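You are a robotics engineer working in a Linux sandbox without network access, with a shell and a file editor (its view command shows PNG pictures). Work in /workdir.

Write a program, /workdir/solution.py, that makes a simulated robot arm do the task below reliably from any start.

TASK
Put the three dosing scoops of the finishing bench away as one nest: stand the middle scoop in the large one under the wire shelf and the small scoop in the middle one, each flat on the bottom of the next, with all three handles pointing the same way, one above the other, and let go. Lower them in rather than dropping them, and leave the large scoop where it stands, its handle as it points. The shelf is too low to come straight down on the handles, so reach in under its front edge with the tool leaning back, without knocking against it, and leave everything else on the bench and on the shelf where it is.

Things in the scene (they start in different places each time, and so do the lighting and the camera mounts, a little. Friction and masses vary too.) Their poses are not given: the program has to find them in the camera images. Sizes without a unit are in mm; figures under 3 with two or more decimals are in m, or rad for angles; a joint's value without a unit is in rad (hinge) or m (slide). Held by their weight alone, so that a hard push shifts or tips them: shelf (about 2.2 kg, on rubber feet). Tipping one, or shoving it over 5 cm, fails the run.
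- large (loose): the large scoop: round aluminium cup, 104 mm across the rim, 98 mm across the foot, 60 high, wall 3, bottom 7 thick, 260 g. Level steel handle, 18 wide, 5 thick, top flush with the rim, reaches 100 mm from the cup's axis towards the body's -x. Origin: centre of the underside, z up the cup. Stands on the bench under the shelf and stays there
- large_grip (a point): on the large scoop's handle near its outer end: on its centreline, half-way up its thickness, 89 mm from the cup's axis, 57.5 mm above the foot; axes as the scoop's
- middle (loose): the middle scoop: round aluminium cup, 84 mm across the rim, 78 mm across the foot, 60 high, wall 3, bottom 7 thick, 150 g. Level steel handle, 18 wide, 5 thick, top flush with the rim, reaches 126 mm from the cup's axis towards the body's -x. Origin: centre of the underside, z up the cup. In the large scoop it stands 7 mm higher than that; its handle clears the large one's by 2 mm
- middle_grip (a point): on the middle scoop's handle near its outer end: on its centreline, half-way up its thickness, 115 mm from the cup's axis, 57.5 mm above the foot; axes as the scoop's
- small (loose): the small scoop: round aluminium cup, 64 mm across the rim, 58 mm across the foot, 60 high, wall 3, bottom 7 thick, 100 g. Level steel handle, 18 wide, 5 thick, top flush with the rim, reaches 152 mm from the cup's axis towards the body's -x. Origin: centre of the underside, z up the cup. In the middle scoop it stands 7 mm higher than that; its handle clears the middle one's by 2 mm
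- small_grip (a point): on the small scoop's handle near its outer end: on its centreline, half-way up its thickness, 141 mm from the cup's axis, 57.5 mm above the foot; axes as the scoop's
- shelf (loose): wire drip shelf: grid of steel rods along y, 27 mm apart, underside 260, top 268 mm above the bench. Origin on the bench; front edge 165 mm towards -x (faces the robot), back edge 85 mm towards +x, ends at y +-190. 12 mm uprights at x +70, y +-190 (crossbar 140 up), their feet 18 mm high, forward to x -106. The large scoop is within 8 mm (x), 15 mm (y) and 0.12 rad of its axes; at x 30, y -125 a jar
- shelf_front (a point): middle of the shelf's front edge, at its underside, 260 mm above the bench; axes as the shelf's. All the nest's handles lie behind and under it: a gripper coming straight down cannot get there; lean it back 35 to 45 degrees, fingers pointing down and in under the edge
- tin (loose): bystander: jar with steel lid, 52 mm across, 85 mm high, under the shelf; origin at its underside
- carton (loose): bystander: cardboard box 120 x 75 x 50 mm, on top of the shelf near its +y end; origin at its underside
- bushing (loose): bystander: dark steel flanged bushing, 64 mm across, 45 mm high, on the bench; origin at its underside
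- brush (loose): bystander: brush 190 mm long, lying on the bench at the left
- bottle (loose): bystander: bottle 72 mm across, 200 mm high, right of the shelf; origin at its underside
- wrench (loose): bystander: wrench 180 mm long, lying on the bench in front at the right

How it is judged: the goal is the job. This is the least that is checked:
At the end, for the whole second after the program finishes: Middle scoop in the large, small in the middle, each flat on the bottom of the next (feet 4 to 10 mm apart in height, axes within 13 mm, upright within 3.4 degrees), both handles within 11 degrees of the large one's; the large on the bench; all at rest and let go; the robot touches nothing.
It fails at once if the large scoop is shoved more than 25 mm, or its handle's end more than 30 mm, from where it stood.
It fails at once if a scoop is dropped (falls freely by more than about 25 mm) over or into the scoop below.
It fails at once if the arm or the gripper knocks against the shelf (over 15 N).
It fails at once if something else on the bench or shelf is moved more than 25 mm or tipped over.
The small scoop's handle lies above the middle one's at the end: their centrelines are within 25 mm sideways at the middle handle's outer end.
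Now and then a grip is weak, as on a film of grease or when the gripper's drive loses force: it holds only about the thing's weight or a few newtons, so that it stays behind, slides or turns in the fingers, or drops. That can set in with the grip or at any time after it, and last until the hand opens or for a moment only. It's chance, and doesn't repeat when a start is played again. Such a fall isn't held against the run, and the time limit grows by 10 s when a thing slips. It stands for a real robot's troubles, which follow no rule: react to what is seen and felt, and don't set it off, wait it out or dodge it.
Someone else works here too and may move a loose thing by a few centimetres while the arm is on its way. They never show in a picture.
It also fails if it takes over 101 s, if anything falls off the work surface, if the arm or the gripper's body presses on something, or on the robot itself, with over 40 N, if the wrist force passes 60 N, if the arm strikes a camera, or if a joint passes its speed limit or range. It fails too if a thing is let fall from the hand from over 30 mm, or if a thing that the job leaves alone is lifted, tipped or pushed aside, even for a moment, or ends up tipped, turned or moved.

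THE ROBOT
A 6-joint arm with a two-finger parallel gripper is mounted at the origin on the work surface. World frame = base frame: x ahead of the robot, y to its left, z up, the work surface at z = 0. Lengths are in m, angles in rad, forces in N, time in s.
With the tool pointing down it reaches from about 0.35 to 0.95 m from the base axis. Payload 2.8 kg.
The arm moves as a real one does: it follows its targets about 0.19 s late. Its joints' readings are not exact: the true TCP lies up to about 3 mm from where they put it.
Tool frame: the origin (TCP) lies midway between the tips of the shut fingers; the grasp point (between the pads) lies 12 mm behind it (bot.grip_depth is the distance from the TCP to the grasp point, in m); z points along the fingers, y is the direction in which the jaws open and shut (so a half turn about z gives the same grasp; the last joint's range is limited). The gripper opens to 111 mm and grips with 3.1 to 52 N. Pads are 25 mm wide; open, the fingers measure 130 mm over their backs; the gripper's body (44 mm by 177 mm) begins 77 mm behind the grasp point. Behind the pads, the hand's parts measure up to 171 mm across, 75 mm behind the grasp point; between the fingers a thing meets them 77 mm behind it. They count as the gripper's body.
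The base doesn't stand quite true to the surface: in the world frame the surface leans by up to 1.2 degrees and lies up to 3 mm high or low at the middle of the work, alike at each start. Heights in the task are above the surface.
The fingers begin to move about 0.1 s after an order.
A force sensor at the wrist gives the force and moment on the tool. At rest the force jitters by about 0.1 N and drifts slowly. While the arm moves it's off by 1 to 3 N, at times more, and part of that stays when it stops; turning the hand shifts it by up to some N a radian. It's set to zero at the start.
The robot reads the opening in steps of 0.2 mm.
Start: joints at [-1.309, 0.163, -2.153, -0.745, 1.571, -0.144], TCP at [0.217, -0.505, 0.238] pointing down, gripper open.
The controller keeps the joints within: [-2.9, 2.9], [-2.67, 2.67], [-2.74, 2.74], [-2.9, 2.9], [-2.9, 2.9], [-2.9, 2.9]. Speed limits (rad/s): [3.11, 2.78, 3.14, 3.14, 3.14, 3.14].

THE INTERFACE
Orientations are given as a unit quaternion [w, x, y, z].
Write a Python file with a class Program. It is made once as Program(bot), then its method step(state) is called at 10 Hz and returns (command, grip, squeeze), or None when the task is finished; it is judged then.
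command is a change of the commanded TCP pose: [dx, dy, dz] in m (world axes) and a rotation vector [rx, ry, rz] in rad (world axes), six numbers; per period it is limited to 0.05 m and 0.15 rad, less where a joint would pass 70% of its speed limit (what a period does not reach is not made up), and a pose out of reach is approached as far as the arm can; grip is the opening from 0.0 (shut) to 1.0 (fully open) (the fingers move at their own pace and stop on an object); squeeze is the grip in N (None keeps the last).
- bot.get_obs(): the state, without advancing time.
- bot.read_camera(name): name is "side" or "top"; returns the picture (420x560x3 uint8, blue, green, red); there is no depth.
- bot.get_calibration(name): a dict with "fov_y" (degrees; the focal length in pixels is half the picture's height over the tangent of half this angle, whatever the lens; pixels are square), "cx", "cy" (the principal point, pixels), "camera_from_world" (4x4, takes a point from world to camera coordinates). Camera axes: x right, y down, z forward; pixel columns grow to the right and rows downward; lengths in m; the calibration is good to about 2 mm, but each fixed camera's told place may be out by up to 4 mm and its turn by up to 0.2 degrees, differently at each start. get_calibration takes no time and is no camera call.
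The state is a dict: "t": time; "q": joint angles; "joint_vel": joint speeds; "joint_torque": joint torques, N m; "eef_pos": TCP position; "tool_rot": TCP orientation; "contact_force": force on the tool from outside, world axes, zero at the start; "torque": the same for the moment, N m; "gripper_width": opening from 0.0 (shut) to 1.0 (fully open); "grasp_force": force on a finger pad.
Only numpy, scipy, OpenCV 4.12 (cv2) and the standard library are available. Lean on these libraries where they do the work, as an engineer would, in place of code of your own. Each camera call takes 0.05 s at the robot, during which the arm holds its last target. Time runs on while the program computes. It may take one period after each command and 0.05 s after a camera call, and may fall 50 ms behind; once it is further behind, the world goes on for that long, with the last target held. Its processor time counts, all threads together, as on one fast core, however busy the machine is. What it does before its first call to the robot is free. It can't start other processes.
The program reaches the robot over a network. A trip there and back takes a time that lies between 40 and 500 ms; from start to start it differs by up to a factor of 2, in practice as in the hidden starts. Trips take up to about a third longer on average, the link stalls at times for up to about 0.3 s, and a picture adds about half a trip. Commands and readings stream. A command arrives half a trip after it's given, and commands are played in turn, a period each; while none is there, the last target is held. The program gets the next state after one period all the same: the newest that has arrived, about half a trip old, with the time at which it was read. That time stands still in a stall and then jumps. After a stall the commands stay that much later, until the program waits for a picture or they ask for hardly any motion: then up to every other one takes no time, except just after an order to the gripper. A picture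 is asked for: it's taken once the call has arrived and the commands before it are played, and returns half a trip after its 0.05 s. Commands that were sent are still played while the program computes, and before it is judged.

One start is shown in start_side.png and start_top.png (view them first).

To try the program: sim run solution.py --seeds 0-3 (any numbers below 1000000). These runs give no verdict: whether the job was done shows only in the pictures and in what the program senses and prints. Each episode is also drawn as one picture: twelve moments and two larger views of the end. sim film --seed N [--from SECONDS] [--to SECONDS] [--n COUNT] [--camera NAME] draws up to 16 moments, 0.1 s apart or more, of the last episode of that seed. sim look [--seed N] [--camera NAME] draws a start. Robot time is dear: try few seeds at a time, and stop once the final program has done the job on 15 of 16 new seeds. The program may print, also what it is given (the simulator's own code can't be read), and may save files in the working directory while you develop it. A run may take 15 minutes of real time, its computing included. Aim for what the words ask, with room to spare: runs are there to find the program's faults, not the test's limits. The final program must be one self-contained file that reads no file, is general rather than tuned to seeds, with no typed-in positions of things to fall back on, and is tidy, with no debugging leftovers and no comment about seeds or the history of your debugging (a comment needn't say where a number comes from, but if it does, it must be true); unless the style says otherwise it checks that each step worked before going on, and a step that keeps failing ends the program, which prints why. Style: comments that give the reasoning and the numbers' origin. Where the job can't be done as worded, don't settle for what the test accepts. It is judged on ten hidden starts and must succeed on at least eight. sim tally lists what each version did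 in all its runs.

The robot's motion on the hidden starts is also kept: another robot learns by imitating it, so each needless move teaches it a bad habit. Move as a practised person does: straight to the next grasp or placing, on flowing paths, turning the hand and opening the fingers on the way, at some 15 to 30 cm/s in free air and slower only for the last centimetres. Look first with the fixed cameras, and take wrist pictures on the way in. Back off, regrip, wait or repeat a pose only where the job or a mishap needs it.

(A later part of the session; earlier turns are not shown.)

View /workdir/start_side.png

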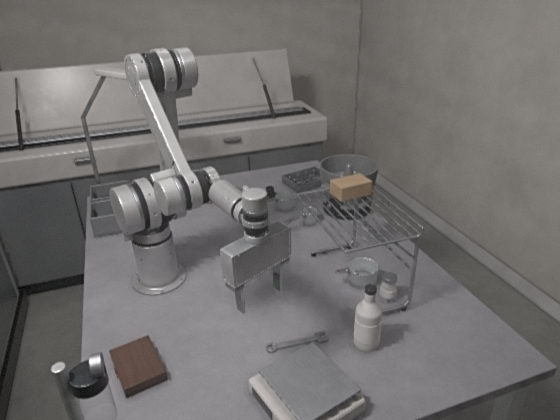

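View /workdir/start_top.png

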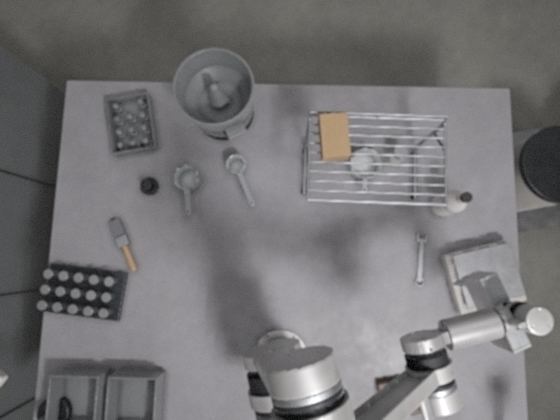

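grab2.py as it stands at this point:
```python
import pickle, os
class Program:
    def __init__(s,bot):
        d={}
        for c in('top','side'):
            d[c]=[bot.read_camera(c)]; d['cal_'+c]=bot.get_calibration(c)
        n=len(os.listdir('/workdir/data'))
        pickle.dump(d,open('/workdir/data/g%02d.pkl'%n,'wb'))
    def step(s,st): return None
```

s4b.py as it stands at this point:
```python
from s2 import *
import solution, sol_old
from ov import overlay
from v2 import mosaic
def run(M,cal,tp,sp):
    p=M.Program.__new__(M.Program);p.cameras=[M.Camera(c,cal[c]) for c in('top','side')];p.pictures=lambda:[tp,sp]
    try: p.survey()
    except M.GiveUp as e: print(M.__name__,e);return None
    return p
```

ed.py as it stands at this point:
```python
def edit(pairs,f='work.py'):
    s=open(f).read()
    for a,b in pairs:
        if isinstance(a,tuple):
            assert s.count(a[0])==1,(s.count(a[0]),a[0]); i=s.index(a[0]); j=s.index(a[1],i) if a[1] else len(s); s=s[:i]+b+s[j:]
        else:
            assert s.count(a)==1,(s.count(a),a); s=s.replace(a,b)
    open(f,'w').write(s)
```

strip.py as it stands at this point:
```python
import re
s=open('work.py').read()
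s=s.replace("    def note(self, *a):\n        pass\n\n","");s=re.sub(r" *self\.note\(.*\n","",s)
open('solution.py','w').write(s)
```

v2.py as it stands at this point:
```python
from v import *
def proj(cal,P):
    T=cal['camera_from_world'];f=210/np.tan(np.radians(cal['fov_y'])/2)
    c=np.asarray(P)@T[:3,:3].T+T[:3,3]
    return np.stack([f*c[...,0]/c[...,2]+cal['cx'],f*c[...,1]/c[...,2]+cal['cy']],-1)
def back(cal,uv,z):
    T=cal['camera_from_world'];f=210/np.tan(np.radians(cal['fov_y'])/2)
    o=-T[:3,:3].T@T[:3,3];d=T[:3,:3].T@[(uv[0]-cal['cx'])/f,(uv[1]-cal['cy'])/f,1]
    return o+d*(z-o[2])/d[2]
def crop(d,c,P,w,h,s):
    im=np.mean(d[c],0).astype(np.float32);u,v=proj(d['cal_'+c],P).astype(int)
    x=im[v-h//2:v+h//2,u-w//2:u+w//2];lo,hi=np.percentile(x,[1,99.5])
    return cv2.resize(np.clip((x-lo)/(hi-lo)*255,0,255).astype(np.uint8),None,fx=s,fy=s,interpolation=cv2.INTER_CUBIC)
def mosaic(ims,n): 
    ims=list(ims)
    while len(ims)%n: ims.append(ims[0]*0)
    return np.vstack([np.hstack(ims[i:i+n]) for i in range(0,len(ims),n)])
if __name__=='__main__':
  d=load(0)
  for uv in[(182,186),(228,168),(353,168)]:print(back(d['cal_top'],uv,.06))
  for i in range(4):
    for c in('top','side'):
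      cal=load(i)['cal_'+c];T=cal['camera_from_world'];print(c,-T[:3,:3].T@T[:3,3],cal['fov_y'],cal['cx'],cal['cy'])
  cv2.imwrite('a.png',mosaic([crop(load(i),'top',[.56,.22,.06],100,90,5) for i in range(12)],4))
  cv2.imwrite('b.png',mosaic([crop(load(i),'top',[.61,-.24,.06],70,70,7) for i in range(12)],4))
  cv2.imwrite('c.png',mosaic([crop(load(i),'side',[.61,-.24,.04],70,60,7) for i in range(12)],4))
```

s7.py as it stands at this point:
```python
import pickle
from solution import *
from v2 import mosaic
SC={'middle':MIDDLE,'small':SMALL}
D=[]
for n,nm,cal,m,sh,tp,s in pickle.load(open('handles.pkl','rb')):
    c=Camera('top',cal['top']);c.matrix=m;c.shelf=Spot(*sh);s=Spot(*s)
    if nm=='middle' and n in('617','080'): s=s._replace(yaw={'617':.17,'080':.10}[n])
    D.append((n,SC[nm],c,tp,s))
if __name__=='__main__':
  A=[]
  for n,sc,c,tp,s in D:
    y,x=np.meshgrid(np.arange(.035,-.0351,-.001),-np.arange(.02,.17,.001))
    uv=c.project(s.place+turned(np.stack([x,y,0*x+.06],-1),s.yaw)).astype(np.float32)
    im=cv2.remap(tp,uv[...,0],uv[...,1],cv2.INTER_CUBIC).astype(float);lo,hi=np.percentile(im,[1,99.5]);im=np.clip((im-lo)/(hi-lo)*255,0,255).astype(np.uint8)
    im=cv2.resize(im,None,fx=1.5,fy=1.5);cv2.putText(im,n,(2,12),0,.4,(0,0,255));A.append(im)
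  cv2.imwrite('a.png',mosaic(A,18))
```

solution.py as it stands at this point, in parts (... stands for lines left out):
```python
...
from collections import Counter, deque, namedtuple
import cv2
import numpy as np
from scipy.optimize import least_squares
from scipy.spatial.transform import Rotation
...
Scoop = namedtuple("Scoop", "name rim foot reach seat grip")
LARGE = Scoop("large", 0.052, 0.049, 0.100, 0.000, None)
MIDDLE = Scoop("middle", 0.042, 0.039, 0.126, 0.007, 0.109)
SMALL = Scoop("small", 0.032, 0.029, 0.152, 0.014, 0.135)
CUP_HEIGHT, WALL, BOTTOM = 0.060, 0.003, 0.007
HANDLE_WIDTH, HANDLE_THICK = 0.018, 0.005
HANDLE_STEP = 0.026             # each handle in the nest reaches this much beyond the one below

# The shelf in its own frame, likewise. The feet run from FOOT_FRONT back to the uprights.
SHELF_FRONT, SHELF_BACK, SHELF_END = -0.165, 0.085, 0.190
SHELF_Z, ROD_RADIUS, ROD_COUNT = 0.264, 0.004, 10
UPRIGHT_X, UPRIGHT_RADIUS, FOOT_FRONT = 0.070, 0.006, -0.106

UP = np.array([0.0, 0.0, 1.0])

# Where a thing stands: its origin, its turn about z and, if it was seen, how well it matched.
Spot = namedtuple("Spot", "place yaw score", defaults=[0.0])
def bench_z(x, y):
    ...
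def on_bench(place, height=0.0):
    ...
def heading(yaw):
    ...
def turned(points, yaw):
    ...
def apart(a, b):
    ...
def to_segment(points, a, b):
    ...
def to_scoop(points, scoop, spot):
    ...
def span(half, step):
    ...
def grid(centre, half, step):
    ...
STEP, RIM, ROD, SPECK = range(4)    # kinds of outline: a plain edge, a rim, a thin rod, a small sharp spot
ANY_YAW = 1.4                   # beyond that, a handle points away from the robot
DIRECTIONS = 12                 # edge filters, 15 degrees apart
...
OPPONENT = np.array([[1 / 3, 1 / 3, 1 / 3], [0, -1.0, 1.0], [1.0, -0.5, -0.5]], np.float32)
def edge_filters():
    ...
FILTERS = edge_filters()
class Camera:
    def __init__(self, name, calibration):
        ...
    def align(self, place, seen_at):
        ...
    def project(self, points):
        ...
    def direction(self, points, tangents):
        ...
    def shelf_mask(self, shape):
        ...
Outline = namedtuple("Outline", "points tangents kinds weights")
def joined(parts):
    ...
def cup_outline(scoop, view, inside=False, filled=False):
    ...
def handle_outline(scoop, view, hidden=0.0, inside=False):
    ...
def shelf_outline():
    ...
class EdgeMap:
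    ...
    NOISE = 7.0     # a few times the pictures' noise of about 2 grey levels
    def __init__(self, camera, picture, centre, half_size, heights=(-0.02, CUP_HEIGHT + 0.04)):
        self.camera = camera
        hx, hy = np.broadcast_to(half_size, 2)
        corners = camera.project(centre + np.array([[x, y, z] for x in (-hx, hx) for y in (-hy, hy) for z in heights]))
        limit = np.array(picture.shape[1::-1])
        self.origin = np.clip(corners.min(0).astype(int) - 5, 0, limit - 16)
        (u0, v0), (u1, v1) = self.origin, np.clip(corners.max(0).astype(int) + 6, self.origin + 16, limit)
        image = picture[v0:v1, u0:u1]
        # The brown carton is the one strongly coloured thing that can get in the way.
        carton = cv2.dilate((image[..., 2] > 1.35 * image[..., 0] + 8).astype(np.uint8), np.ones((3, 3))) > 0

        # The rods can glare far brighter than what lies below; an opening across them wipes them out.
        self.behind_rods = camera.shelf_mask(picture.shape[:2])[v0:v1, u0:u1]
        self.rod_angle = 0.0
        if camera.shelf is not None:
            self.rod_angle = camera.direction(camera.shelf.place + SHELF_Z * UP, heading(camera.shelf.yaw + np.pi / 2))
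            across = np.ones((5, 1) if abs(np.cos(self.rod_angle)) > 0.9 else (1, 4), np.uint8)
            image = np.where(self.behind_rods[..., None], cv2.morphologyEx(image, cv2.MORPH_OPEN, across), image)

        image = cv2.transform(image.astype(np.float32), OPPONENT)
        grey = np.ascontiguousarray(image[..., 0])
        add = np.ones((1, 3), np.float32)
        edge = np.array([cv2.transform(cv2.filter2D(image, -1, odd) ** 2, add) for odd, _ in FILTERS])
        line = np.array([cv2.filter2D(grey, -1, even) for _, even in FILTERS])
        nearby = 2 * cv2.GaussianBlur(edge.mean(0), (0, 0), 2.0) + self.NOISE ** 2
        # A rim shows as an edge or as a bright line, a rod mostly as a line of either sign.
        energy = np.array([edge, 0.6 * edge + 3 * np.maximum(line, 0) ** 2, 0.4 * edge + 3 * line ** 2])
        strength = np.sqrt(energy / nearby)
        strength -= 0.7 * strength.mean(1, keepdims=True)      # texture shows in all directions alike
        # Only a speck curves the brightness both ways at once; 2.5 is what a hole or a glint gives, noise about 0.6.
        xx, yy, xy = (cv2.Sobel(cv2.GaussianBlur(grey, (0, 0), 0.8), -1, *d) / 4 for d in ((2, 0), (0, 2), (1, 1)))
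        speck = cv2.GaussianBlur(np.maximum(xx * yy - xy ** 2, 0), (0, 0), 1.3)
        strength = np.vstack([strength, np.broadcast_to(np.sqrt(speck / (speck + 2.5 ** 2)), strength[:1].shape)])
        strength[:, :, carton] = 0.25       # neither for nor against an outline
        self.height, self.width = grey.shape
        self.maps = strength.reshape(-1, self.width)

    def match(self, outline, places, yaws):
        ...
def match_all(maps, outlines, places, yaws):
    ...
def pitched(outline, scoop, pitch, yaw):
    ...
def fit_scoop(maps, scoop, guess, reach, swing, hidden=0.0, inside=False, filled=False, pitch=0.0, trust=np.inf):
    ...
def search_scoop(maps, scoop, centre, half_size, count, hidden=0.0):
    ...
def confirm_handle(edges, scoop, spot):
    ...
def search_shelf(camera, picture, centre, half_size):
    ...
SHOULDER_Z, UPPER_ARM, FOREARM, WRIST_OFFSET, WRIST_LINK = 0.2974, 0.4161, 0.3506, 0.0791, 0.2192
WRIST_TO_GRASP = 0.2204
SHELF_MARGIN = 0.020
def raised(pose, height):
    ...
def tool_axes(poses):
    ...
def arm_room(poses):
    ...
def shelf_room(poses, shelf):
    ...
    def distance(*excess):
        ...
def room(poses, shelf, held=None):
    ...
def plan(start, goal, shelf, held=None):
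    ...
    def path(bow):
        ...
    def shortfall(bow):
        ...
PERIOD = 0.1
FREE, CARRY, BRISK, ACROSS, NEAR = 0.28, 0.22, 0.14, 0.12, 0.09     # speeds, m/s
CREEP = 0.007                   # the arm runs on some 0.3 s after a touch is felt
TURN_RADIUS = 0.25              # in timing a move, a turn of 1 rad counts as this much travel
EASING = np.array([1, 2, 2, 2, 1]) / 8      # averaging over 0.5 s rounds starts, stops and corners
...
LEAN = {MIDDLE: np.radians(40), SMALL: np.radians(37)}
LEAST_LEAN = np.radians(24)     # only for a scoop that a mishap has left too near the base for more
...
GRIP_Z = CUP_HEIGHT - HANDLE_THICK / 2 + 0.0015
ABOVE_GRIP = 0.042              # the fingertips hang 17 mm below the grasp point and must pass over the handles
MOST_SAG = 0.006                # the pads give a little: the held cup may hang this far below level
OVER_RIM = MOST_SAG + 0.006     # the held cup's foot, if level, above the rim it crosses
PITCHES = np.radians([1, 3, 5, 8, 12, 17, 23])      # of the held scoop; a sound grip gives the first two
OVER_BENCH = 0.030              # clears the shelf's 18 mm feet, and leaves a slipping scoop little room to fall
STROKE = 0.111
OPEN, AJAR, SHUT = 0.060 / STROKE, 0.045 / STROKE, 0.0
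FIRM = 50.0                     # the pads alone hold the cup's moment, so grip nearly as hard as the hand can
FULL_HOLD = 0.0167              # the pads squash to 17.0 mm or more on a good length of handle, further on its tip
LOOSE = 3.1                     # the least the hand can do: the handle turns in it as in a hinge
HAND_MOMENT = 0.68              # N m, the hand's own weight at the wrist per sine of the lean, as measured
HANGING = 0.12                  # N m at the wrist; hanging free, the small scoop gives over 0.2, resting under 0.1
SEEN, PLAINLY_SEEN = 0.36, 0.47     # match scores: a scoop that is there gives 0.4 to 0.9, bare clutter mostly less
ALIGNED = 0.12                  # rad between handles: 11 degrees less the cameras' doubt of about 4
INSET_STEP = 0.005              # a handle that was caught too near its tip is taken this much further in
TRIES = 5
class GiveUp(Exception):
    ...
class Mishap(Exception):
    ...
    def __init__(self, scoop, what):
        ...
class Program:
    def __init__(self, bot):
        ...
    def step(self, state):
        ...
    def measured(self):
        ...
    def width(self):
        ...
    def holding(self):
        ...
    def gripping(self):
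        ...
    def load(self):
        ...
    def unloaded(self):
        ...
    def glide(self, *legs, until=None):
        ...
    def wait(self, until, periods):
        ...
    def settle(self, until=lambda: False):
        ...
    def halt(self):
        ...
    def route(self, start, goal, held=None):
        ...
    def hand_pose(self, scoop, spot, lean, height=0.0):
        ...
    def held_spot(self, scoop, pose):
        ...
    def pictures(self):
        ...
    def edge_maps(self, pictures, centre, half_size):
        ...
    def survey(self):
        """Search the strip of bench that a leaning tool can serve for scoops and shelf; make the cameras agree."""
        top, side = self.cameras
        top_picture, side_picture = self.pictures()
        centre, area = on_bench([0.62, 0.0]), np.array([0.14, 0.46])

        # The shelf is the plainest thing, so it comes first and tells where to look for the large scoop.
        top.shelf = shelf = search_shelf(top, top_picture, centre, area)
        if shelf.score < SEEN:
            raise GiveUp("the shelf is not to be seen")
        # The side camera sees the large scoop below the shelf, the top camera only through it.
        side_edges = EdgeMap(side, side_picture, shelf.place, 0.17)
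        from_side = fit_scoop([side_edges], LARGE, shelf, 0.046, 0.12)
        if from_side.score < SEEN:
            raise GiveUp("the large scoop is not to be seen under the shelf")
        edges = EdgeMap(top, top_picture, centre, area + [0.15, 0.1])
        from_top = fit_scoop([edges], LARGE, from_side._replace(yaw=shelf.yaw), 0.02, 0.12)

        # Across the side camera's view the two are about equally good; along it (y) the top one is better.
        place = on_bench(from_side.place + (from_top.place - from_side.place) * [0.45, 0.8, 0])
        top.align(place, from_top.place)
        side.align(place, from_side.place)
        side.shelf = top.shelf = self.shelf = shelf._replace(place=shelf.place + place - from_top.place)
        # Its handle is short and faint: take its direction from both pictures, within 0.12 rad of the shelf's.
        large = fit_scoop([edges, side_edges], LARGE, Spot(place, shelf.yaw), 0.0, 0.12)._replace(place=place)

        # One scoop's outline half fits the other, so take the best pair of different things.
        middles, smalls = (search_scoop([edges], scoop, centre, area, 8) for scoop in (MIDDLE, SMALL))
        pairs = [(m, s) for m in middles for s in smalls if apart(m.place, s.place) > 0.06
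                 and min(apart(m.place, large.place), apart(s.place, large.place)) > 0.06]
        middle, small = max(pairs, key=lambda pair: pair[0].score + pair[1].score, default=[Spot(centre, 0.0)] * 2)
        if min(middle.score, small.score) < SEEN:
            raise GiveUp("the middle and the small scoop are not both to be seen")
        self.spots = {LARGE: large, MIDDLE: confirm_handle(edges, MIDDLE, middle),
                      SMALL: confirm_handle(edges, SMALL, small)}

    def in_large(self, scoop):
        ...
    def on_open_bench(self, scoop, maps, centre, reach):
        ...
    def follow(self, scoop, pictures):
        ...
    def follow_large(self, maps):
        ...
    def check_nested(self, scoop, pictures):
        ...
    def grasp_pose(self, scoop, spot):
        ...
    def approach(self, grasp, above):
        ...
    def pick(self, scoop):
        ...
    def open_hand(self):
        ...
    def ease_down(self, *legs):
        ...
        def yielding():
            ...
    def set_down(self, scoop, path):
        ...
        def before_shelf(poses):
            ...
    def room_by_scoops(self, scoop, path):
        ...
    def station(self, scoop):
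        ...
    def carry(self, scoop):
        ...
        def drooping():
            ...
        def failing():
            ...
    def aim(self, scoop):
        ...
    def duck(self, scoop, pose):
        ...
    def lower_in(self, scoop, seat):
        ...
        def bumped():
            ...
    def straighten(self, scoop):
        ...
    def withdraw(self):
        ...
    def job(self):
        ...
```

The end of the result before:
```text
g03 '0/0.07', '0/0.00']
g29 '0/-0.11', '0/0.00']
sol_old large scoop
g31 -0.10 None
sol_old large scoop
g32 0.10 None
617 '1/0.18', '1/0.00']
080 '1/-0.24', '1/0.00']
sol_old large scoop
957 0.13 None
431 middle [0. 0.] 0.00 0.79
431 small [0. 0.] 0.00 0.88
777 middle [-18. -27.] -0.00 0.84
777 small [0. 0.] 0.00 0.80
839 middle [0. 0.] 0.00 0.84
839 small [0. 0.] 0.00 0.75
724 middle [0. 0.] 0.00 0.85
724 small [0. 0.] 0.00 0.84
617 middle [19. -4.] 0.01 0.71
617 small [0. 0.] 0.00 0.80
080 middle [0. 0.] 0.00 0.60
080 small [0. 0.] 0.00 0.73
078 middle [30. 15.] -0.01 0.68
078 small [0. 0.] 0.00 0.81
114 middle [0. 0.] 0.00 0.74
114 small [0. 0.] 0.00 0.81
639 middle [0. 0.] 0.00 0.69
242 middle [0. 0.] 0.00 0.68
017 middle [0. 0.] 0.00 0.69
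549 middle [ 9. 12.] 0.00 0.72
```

```bash
cd /workdir && sim run grab2.py --seeds 230-261 | grep -c ran; cat > s11.py <<'EOF'
from s4b import *
A=[]
for n,cal,tp,sp in starts():
    if not(n[0]=='g' and int(n[1:])>41): continue
    p=run(solution,cal,tp,sp);S=p.spots;L,M_,Sm=S[LARGE],S[MIDDLE],S[SMALL];top,side=p.cameras
    print(n,np.array([s.score for s in(p.shelf,L,M_,Sm)]).round(2),(turned(L.place-p.shelf.place,-p.shelf.yaw)[:2]*1e3).round(),'%.2f'%(L.yaw-p.shelf.yaw))
    A.append(np.hstack([overlay(top,tp,[(MIDDLE,M_),(SMALL,Sm)],(M_.place+Sm.place)/2+[-.04,0,.06],120,2),np.vstack([overlay(top,tp,[(LARGE,L)],L.place+[-.02,0,.06],60,2),overlay(side,sp,[(LARGE,L)],L.place+[-.02,0,.03],60,2)])]))
cv2.imwrite('a.png',mosaic(A,5))
EOF
python3 s11.py
```

View /workdir/a.png

```text
32
g42 [1.05 0.56 0.85 0.86] [ 3. -5.] -0.04
g43 [0.85 0.68 0.77 0.83] [ 1. -6.] -0.07
g44 [0.94 0.61 0.73 0.75] [-0.  6.] -0.06
g45 [0.81 0.65 0.68 0.79] [ 4. -2.] -0.07
g46 [0.94 0.56 0.73 0.74] [3. 9.] -0.06
g47 [0.79 0.85 0.82 0.8 ] [11. -4.] -0.06
g48 [0.82 0.7  0.87 0.78] [8. 9.] -0.08
g49 [0.91 0.61 0.86 0.77] [  6. -10.] -0.07
g50 [0.72 0.63 0.66 0.63] [  3. -18.] 0.09
g51 [0.83 0.59 0.77 0.76] [14. -4.] -0.08
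g52 [0.9  0.83 0.76 0.84] [7. 6.] -0.04
g53 [0.87 0.83 0.82 0.8 ] [-0.  0.] -0.05
g54 [1.04 0.73 0.83 0.86] [ -3. -15.] -0.12
g55 [0.85 0.68 0.72 0.78] [ 6. -3.] 0.06
g56 [0.79 0.72 0.81 0.87] [ 3. -6.] 0.07
g57 [0.95 0.64 0.72 0.85] [0. 2.] -0.06
g58 [0.78 0.58 0.73 0.71] [3. 4.] -0.04
g59 [0.62 0.61 0.67 0.69] [-26.   7.] 0.04
g60 [0.86 0.64 0.69 0.72] [11. -5.] -0.01
g61 [0.93 0.68 0.77 0.81] [10.  9.] -0.04
g62 [0.79 0.66 0.68 0.77] [-2.  3.] 0.01
g63 [0.87 0.61 0.72 0.84] [-3. -4.] -0.07
g64 [0.88 0.6  0.69 0.73] [ 10. -17.] 0.15
g65 [1.08 0.62 0.76 0.84] [-10.  10.] -0.03
g66 [0.88 0.71 0.87 0.84] [ 9. -2.] 0.02
g67 [1.02 0.59 0.75 0.76] [6. 6.] 0.10
g68 [0.8  0.81 0.84 0.83] [ 9. -5.] 0.00
g69 [0.95 0.71 0.73 0.78] [-2. -7.] 0.14
g70 [0.9  0.83 0.72 0.84] [ 2. 11.] -0.01
g71 [1.04 0.65 0.84 0.82] [-1.  6.] 0.04
g72 [0.98 0.59 0.74 0.82] [ 7. 13.] 0.09
g73 [0.62 0.58 0.7  0.68] [  4. -11.] 0.03
```

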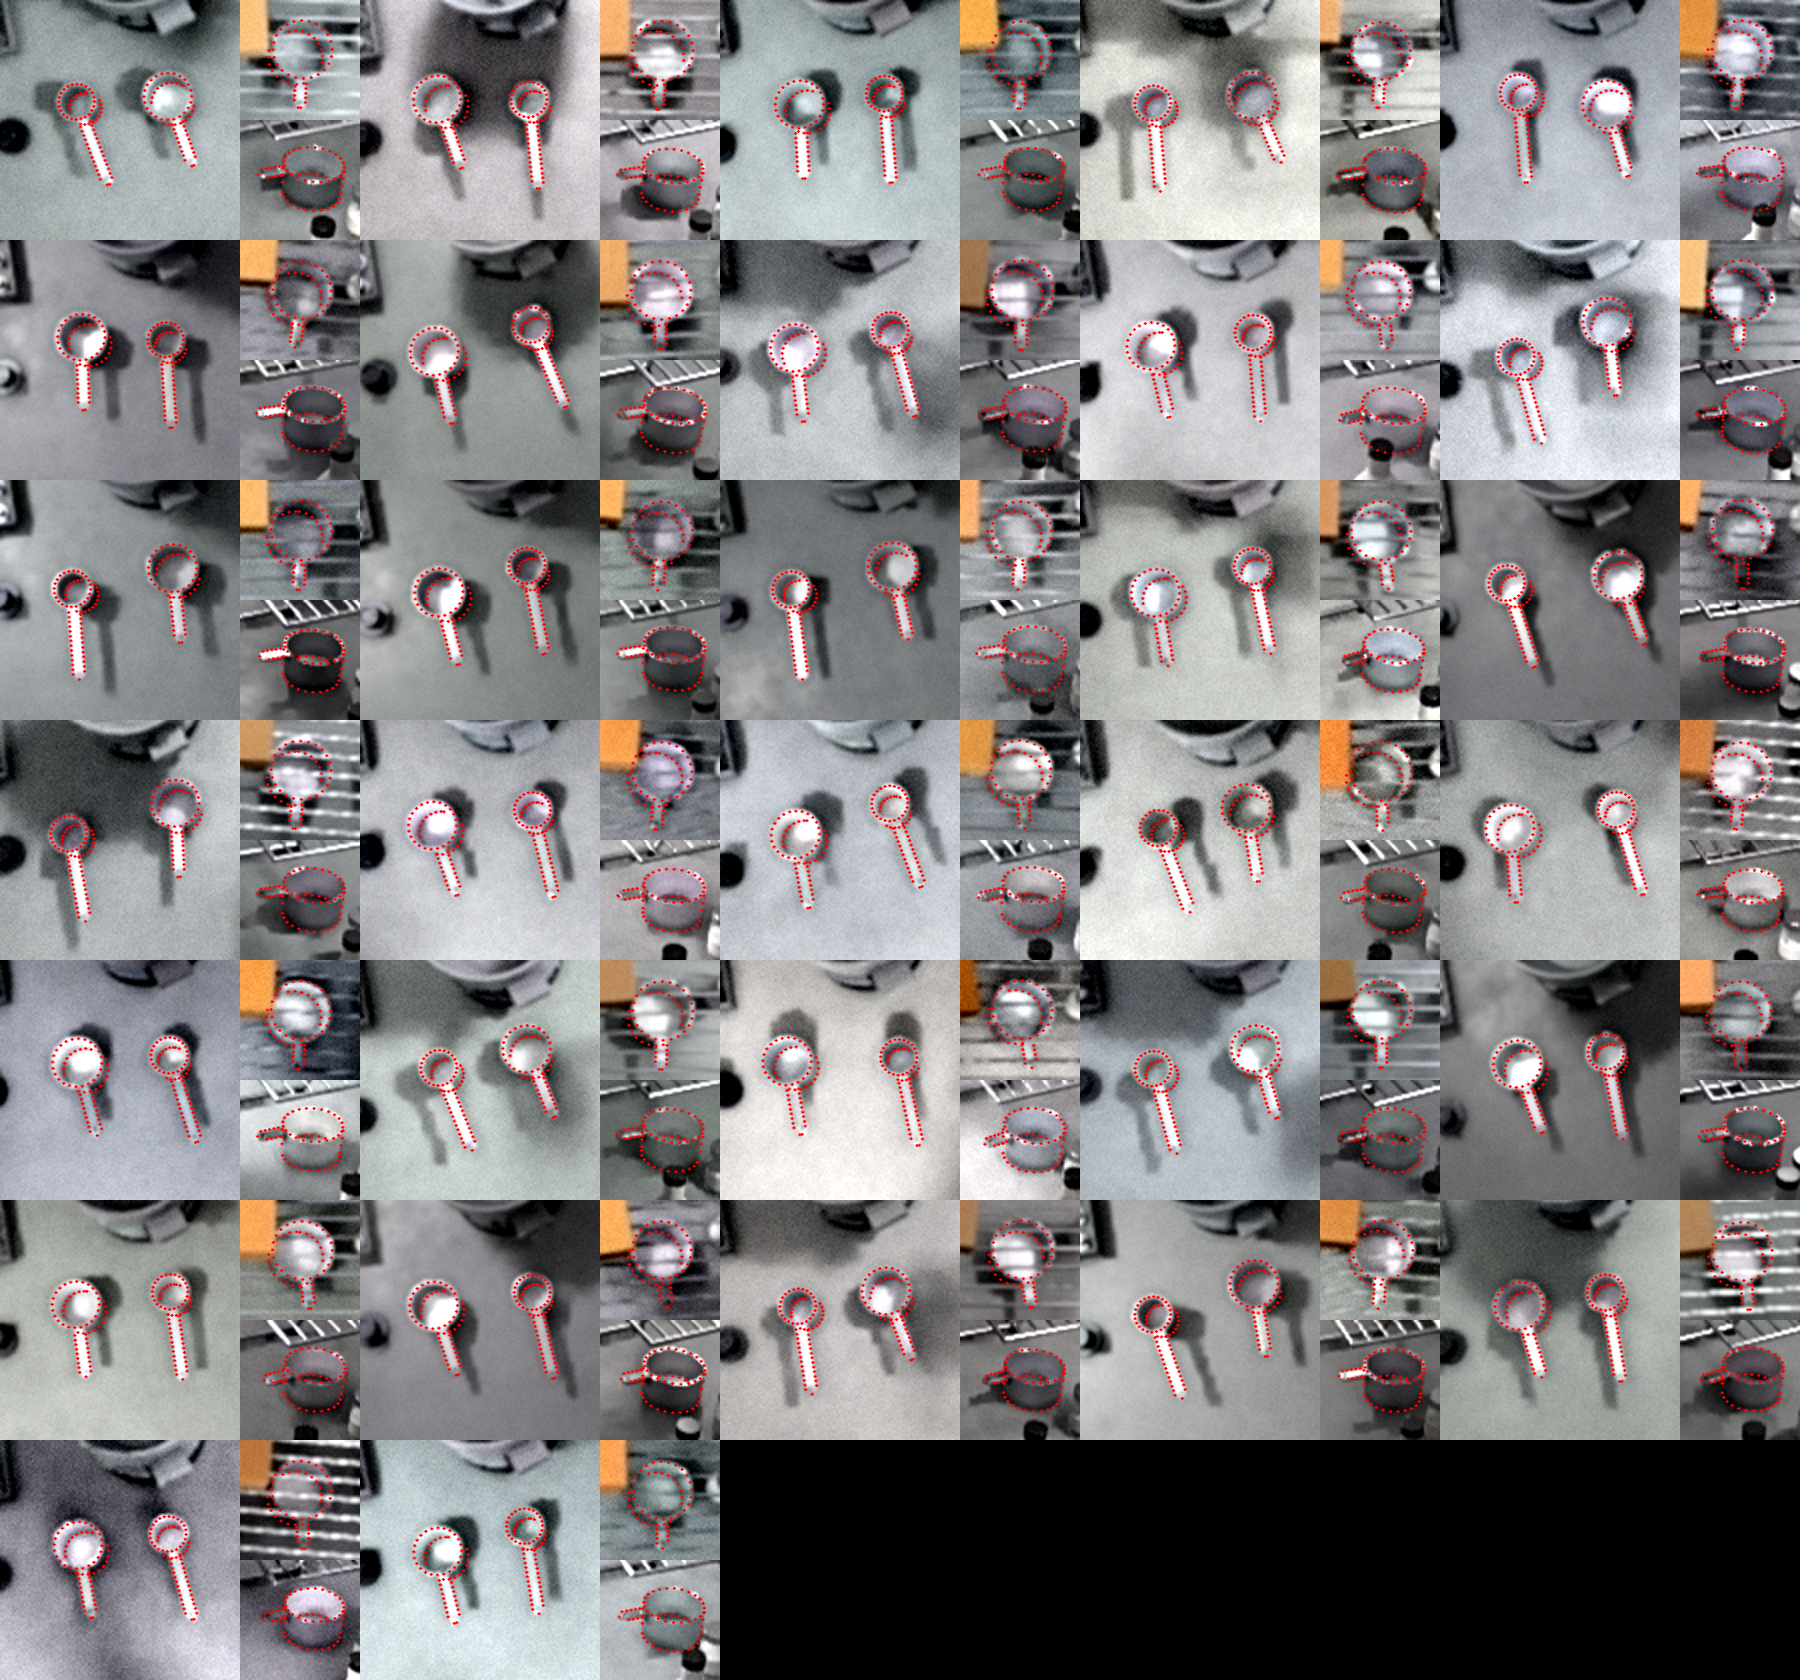

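```bash
cd /workdir && cat > e13.py <<'EOF'
from ed import edit
edit([
("LARGE, shelf, 0.046, 0.12)","LARGE, shelf, 0.05, 0.12)"),
("SHELF_Z, ROD_RADIUS, ROD_COUNT = 0.264, 0.004, 10","SHELF_Z, ROD_RADIUS, ROD_PITCH, ROD_COUNT = 0.264, 0.004, 0.027, 10"),
("""        side.shelf = top.shelf = self.shelf = shelf._replace(place=shelf.place + place - from_top.place)
""","""        # The rods look alike. The scoop is within 8 mm of the shelf's origin: far more means one was miscounted.
        ahead = (from_top.place - shelf.place) @ heading(shelf.yaw)
        miscount = np.sign(ahead) * (abs(ahead) > 0.7 * ROD_PITCH) * ROD_PITCH * heading(shelf.yaw)
        side.shelf = top.shelf = self.shelf = shelf._replace(place=shelf.place + miscount + place - from_top.place)
"""),
])
EOF
python3 e13.py && python3 strip.py; sed -i 's/int(n\[1:\])>41/1/' s11.py; python3 s11.py > o.txt; wc -l o.txt; grep g59 o.txt; sed 's/.*\] \[//; s/\].*//' o.txt | awk '{print $1+0}' | sort -n | sed -n '1,3p;72,74p'; awk 'length>120{print FILENAME": "FNR}' solution.py; python3 -m pyflakes solution.py; sim run solution.py --seeds 107,110-114
```

```text
74 o.txt
g59 [0.62 0.61 0.67 0.69] [1. 7.] 0.04
-10
-9
-6
12
14
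14
seed 107: ran (26.99 s, 0.53 s of it while the program computed)
  peaks (forces smoothed over 0.04 s; joint_speed as a share of its limit): {'wrist_N': 2.38, 'joint_speed': 0.36}
  printed:
    The scoops are nested.
seed 110: ran (32.67 s, 0.51 s of it while the program computed)
  peaks (forces smoothed over 0.04 s; joint_speed as a share of its limit): {'wrist_N': 4.61, 'joint_speed': 0.26}
  printed:
    Trying again: the middle scoop slipped on the way.
    The scoops are nested.
seed 111: ran (28.46 s, 0.47 s of it while the program computed)
  peaks (forces smoothed over 0.04 s; joint_speed as a share of its limit): {'wrist_N': 8.02, 'joint_speed': 0.25}
  printed:
    The scoops are nested.
seed 112: ran (26.98 s, 0.45 s of it while the program computed)
  peaks (forces smoothed over 0.04 s; joint_speed as a share of its limit): {'wrist_N': 4.78, 'joint_speed': 0.26}
  printed:
    The scoops are nested.
seed 113: ran (26.48 s, 0.39 s of it while the program computed)
  peaks (forces smoothed over 0.04 s; joint_speed as a share of its limit): {'wrist_N': 4.3, 'joint_speed': 0.39}
  printed:
    The scoops are nested.
seed 114: ran (37.85 s, 0.34 s of it while the program computed)
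  peaks (forces smoothed over 0.04 s; joint_speed as a share of its limit): {'wrist_N': 4.5, 'joint_speed': 0.31}
  printed:
    Trying again: the middle scoop slipped on the way.
    Trying again: the small scoop slipped on the way.
    The scoops are nested.
seed 107 drawn, picture: /workdir/pics/film_121_107.png
seed 110 drawn, picture: /workdir/pics/film_121_110.png
seed 111 drawn, picture: /workdir/pics/film_121_111.png
seed 112 drawn, picture: /workdir/pics/film_121_112.png
seed 113 drawn, picture: /workdir/pics/film_121_113.png
seed 114 drawn, picture: /workdir/pics/film_121_114.png
6 run
```

```bash
cd /workdir && sim run solution.py --seeds 115-120
```

```text
seed 115: ran (26.62 s, 0.59 s of it while the program computed)
  peaks (forces smoothed over 0.04 s; joint_speed as a share of its limit): {'wrist_N': 3.73, 'joint_speed': 0.34}
  printed:
    The scoops are nested.
seed 116: ran (26.77 s, 0.57 s of it while the program computed)
  peaks (forces smoothed over 0.04 s; joint_speed as a share of its limit): {'wrist_N': 4.2, 'joint_speed': 0.44}
  printed:
    The scoops are nested.
seed 117: ran (27.15 s, 0.47 s of it while the program computed)
  peaks (forces smoothed over 0.04 s; joint_speed as a share of its limit): {'wrist_N': 5.75, 'joint_speed': 0.27}; upsets: ['middle was moved 29 mm at 4.0 s']
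  printed:
    The scoops are nested.
seed 118: ran (27.36 s, 0.62 s of it while the program computed)
  peaks (forces smoothed over 0.04 s; joint_speed as a share of its limit): {'wrist_N': 10.22, 'joint_speed': 0.25}; upsets: ['middle was moved 15 mm at 4.3 s']
  printed:
    The scoops are nested.
seed 119: ran (27.8 s, 0.46 s of it while the program computed)
  peaks (forces smoothed over 0.04 s; joint_speed as a share of its limit): {'wrist_N': 8.47, 'joint_speed': 0.27}; upsets: ['middle was moved 27 mm at 4.5 s']
  printed:
    The scoops are nested.
seed 120: ran (26.85 s, 0.41 s of it while the program computed)
  peaks (forces smoothed over 0.04 s; joint_speed as a share of its limit): {'wrist_N': 2.82, 'joint_speed': 0.33}
  printed:
    The scoops are nested.
seed 115 drawn, picture: /workdir/pics/film_127_115.png
seed 116 drawn, picture: /workdir/pics/film_127_116.png
seed 117 drawn, picture: /workdir/pics/film_127_117.png
seed 118 drawn, picture: /workdir/pics/film_127_118.png
seed 119 drawn, picture: /workdir/pics/film_127_119.png
seed 120 drawn, picture: /workdir/pics/film_127_120.png
6 run
```

```bash
cd /workdir && sim run solution.py --seeds 121-125; cat > end.py <<'EOF'
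import glob,cv2,numpy as np,re
from v2 import mosaic
A=[]
for s in range(110,126):
    f=max(glob.glob('pics/film_*_%d.png'%s),key=lambda f:int(f.split('_')[1]));im=cv2.imread(f)
    def c(x0,y0,w,h,k):
        x=im[y0:y0+h,x0:x0+w].astype(float);lo,hi=np.percentile(x,[.5,99.7]);return cv2.resize(np.clip((x-lo)/(hi-lo)*255,0,255).astype(np.uint8),None,fx=k,fy=k,interpolation=cv2.INTER_CUBIC)
    a=np.hstack([c(330,820,90,110,3),c(900,915,125,110,3)]);cv2.putText(a,str(s),(4,20),0,.7,(0,255,255),2);A.append(a)
cv2.imwrite('a.png',mosaic(A,3))
EOF
python3 end.py; sim tally | tail -5
```

View /workdir/a.png

```text
seed 121: ran (26.87 s, 0.6 s of it while the program computed)
  peaks (forces smoothed over 0.04 s; joint_speed as a share of its limit): {'wrist_N': 2.93, 'joint_speed': 0.22}; upsets: ['middle was moved 15 mm at 4.3 s']
  printed:
    The scoops are nested.
seed 122: ran (33.27 s, 0.59 s of it while the program computed)
  peaks (forces smoothed over 0.04 s; joint_speed as a share of its limit): {'wrist_N': 4.16, 'joint_speed': 0.26}; upsets: ['middle was moved 25 mm at 4.5 s']
  printed:
    Trying again: the middle scoop slipped on the way.
    The scoops are nested.
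seed 123: ran (29.6 s, 0.57 s of it while the program computed)
  peaks (forces smoothed over 0.04 s; joint_speed as a share of its limit): {'wrist_N': 3.74, 'joint_speed': 0.3}; upsets: ['middle was moved 18 mm at 3.8 s']
  printed:
    Trying again: the small scoop slipped on the way.
    The scoops are nested.
seed 124: ran (27.27 s, 0.57 s of it while the program computed)
  peaks (forces smoothed over 0.04 s; joint_speed as a share of its limit): {'wrist_N': 5.61, 'joint_speed': 0.33}
  printed:
    The scoops are nested.
seed 125: ran (27.57 s, 0.53 s of it while the program computed)
  peaks (forces smoothed over 0.04 s; joint_speed as a share of its limit): {'wrist_N': 4.29, 'joint_speed': 0.3}; upsets: ['middle was moved 32 mm at 3.6 s']
  printed:
    The scoops are nested.
seed 121 drawn, picture: /workdir/pics/film_132_121.png
seed 122 drawn, picture: /workdir/pics/film_132_122.png
seed 123 drawn, picture: /workdir/pics/film_132_123.png
seed 124 drawn, picture: /workdir/pics/film_132_124.png
seed 125 drawn, picture: /workdir/pics/film_132_125.png
5 run
version 11, dev.py: 8 runs, on seeds 12-19; peak wrist force 6 N, highest fall 0 mm, largest shift of a thing to be left alone 0 mm
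version 12, solution.py: 10 runs, on seeds 100-109; peak wrist force 9 N, highest fall 0 mm, largest shift of a thing to be left alone 1 mm
version 13, dev.py: 1 runs, on seeds 107; peak wrist force 0 N, highest fall 0 mm, largest shift of a thing to be left alone 0 mm
version 14, grab2.py: 62 runs, on seeds 200-261; peak wrist force 0 N, highest fall 0 mm, largest shift of a thing to be left alone 0 mm
version 15, solution.py as it stands: 17 runs, on seeds 107,110-125; peak wrist force 10 N, highest fall 0 mm, largest shift of a thing to be left alone 6 mm
```

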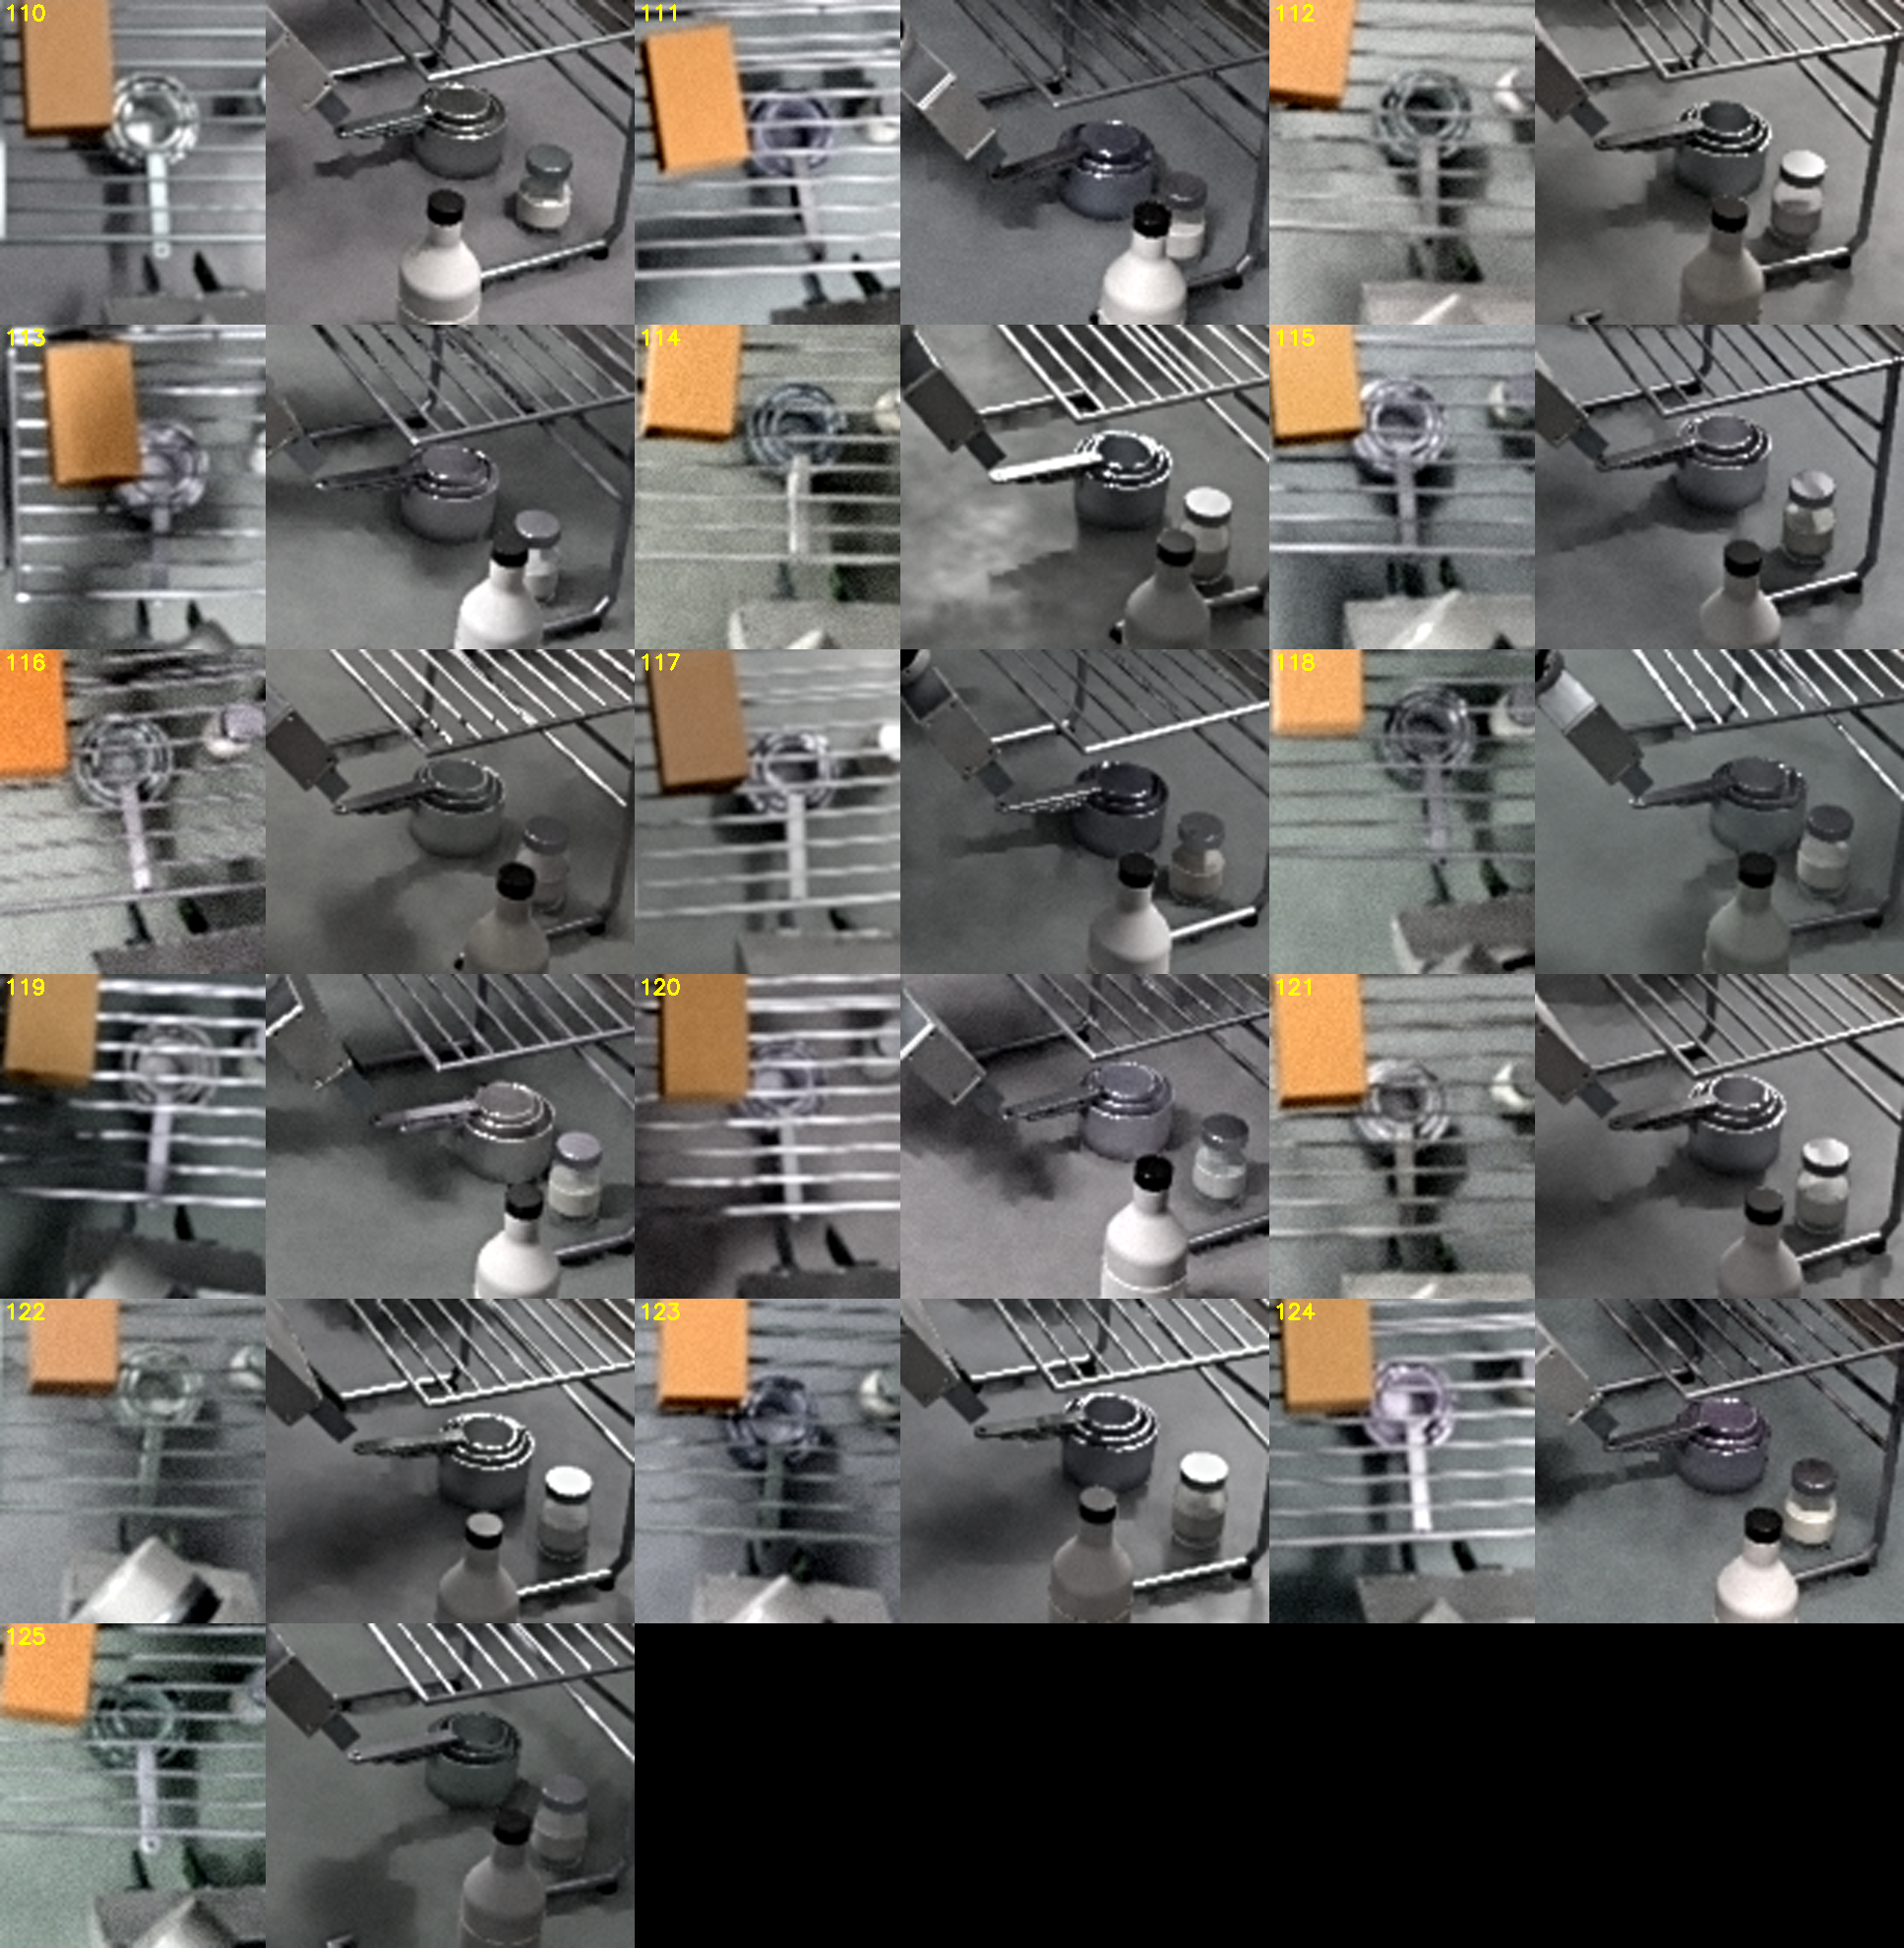

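```bash
cd /workdir && cat > s12.py <<'EOF'
from s7 import *
R=[]
for n,sc,c,tp,s in D[::2]:
    e=EdgeMap(c,tp,on_bench([.4,.15]),.04);m=e.maps.reshape(4,12,e.height,e.width)[3,0];v=np.median(m);R.append(2.5*v/np.sqrt(1-v*v))
print(np.percentile(R,[5,50,95]))
EOF
python3 s12.py; grep -nE "^import|^from|open\(|seed|note\(|print\(" solution.py
```

```text
[0.27191786 0.30774072 0.35387525]
10:from collections import Counter, deque, namedtuple
12:import cv2
13:import numpy as np
14:from scipy.optimize import least_squares
15:from scipy.spatial.transform import Rotation
522:            print("Giving up:", reason)
949:                    print("The scoops are nested.")
957:                print(f"Trying again: {mishap}.")
```

```bash
cd /workdir && cp solution.py ran.py && sed -i 's/2.5 is what a hole or a glint gives, noise about 0.6\./a hole or a glint gives about 2.5, bare bench 0.3./' work.py && python3 strip.py && diff ran.py solution.py; python3 -c "
import ast;print(ast.dump(ast.parse(open('ran.py').read()))==ast.dump(ast.parse(open('solution.py').read())))"; sim tally | tail -2
```

```text
248c248
<         # Only a speck curves the brightness both ways at once; 2.5 is what a hole or a glint gives, noise about 0.6.
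---
>         # Only a speck curves the brightness both ways at once; a hole or a glint gives about 2.5, bare bench 0.3.
True
version 15, solution.py: 17 runs, on seeds 107,110-125; peak wrist force 10 N, highest fall 0 mm, largest shift of a thing to be left alone 6 mm
The program as it stands hasn't run.
```

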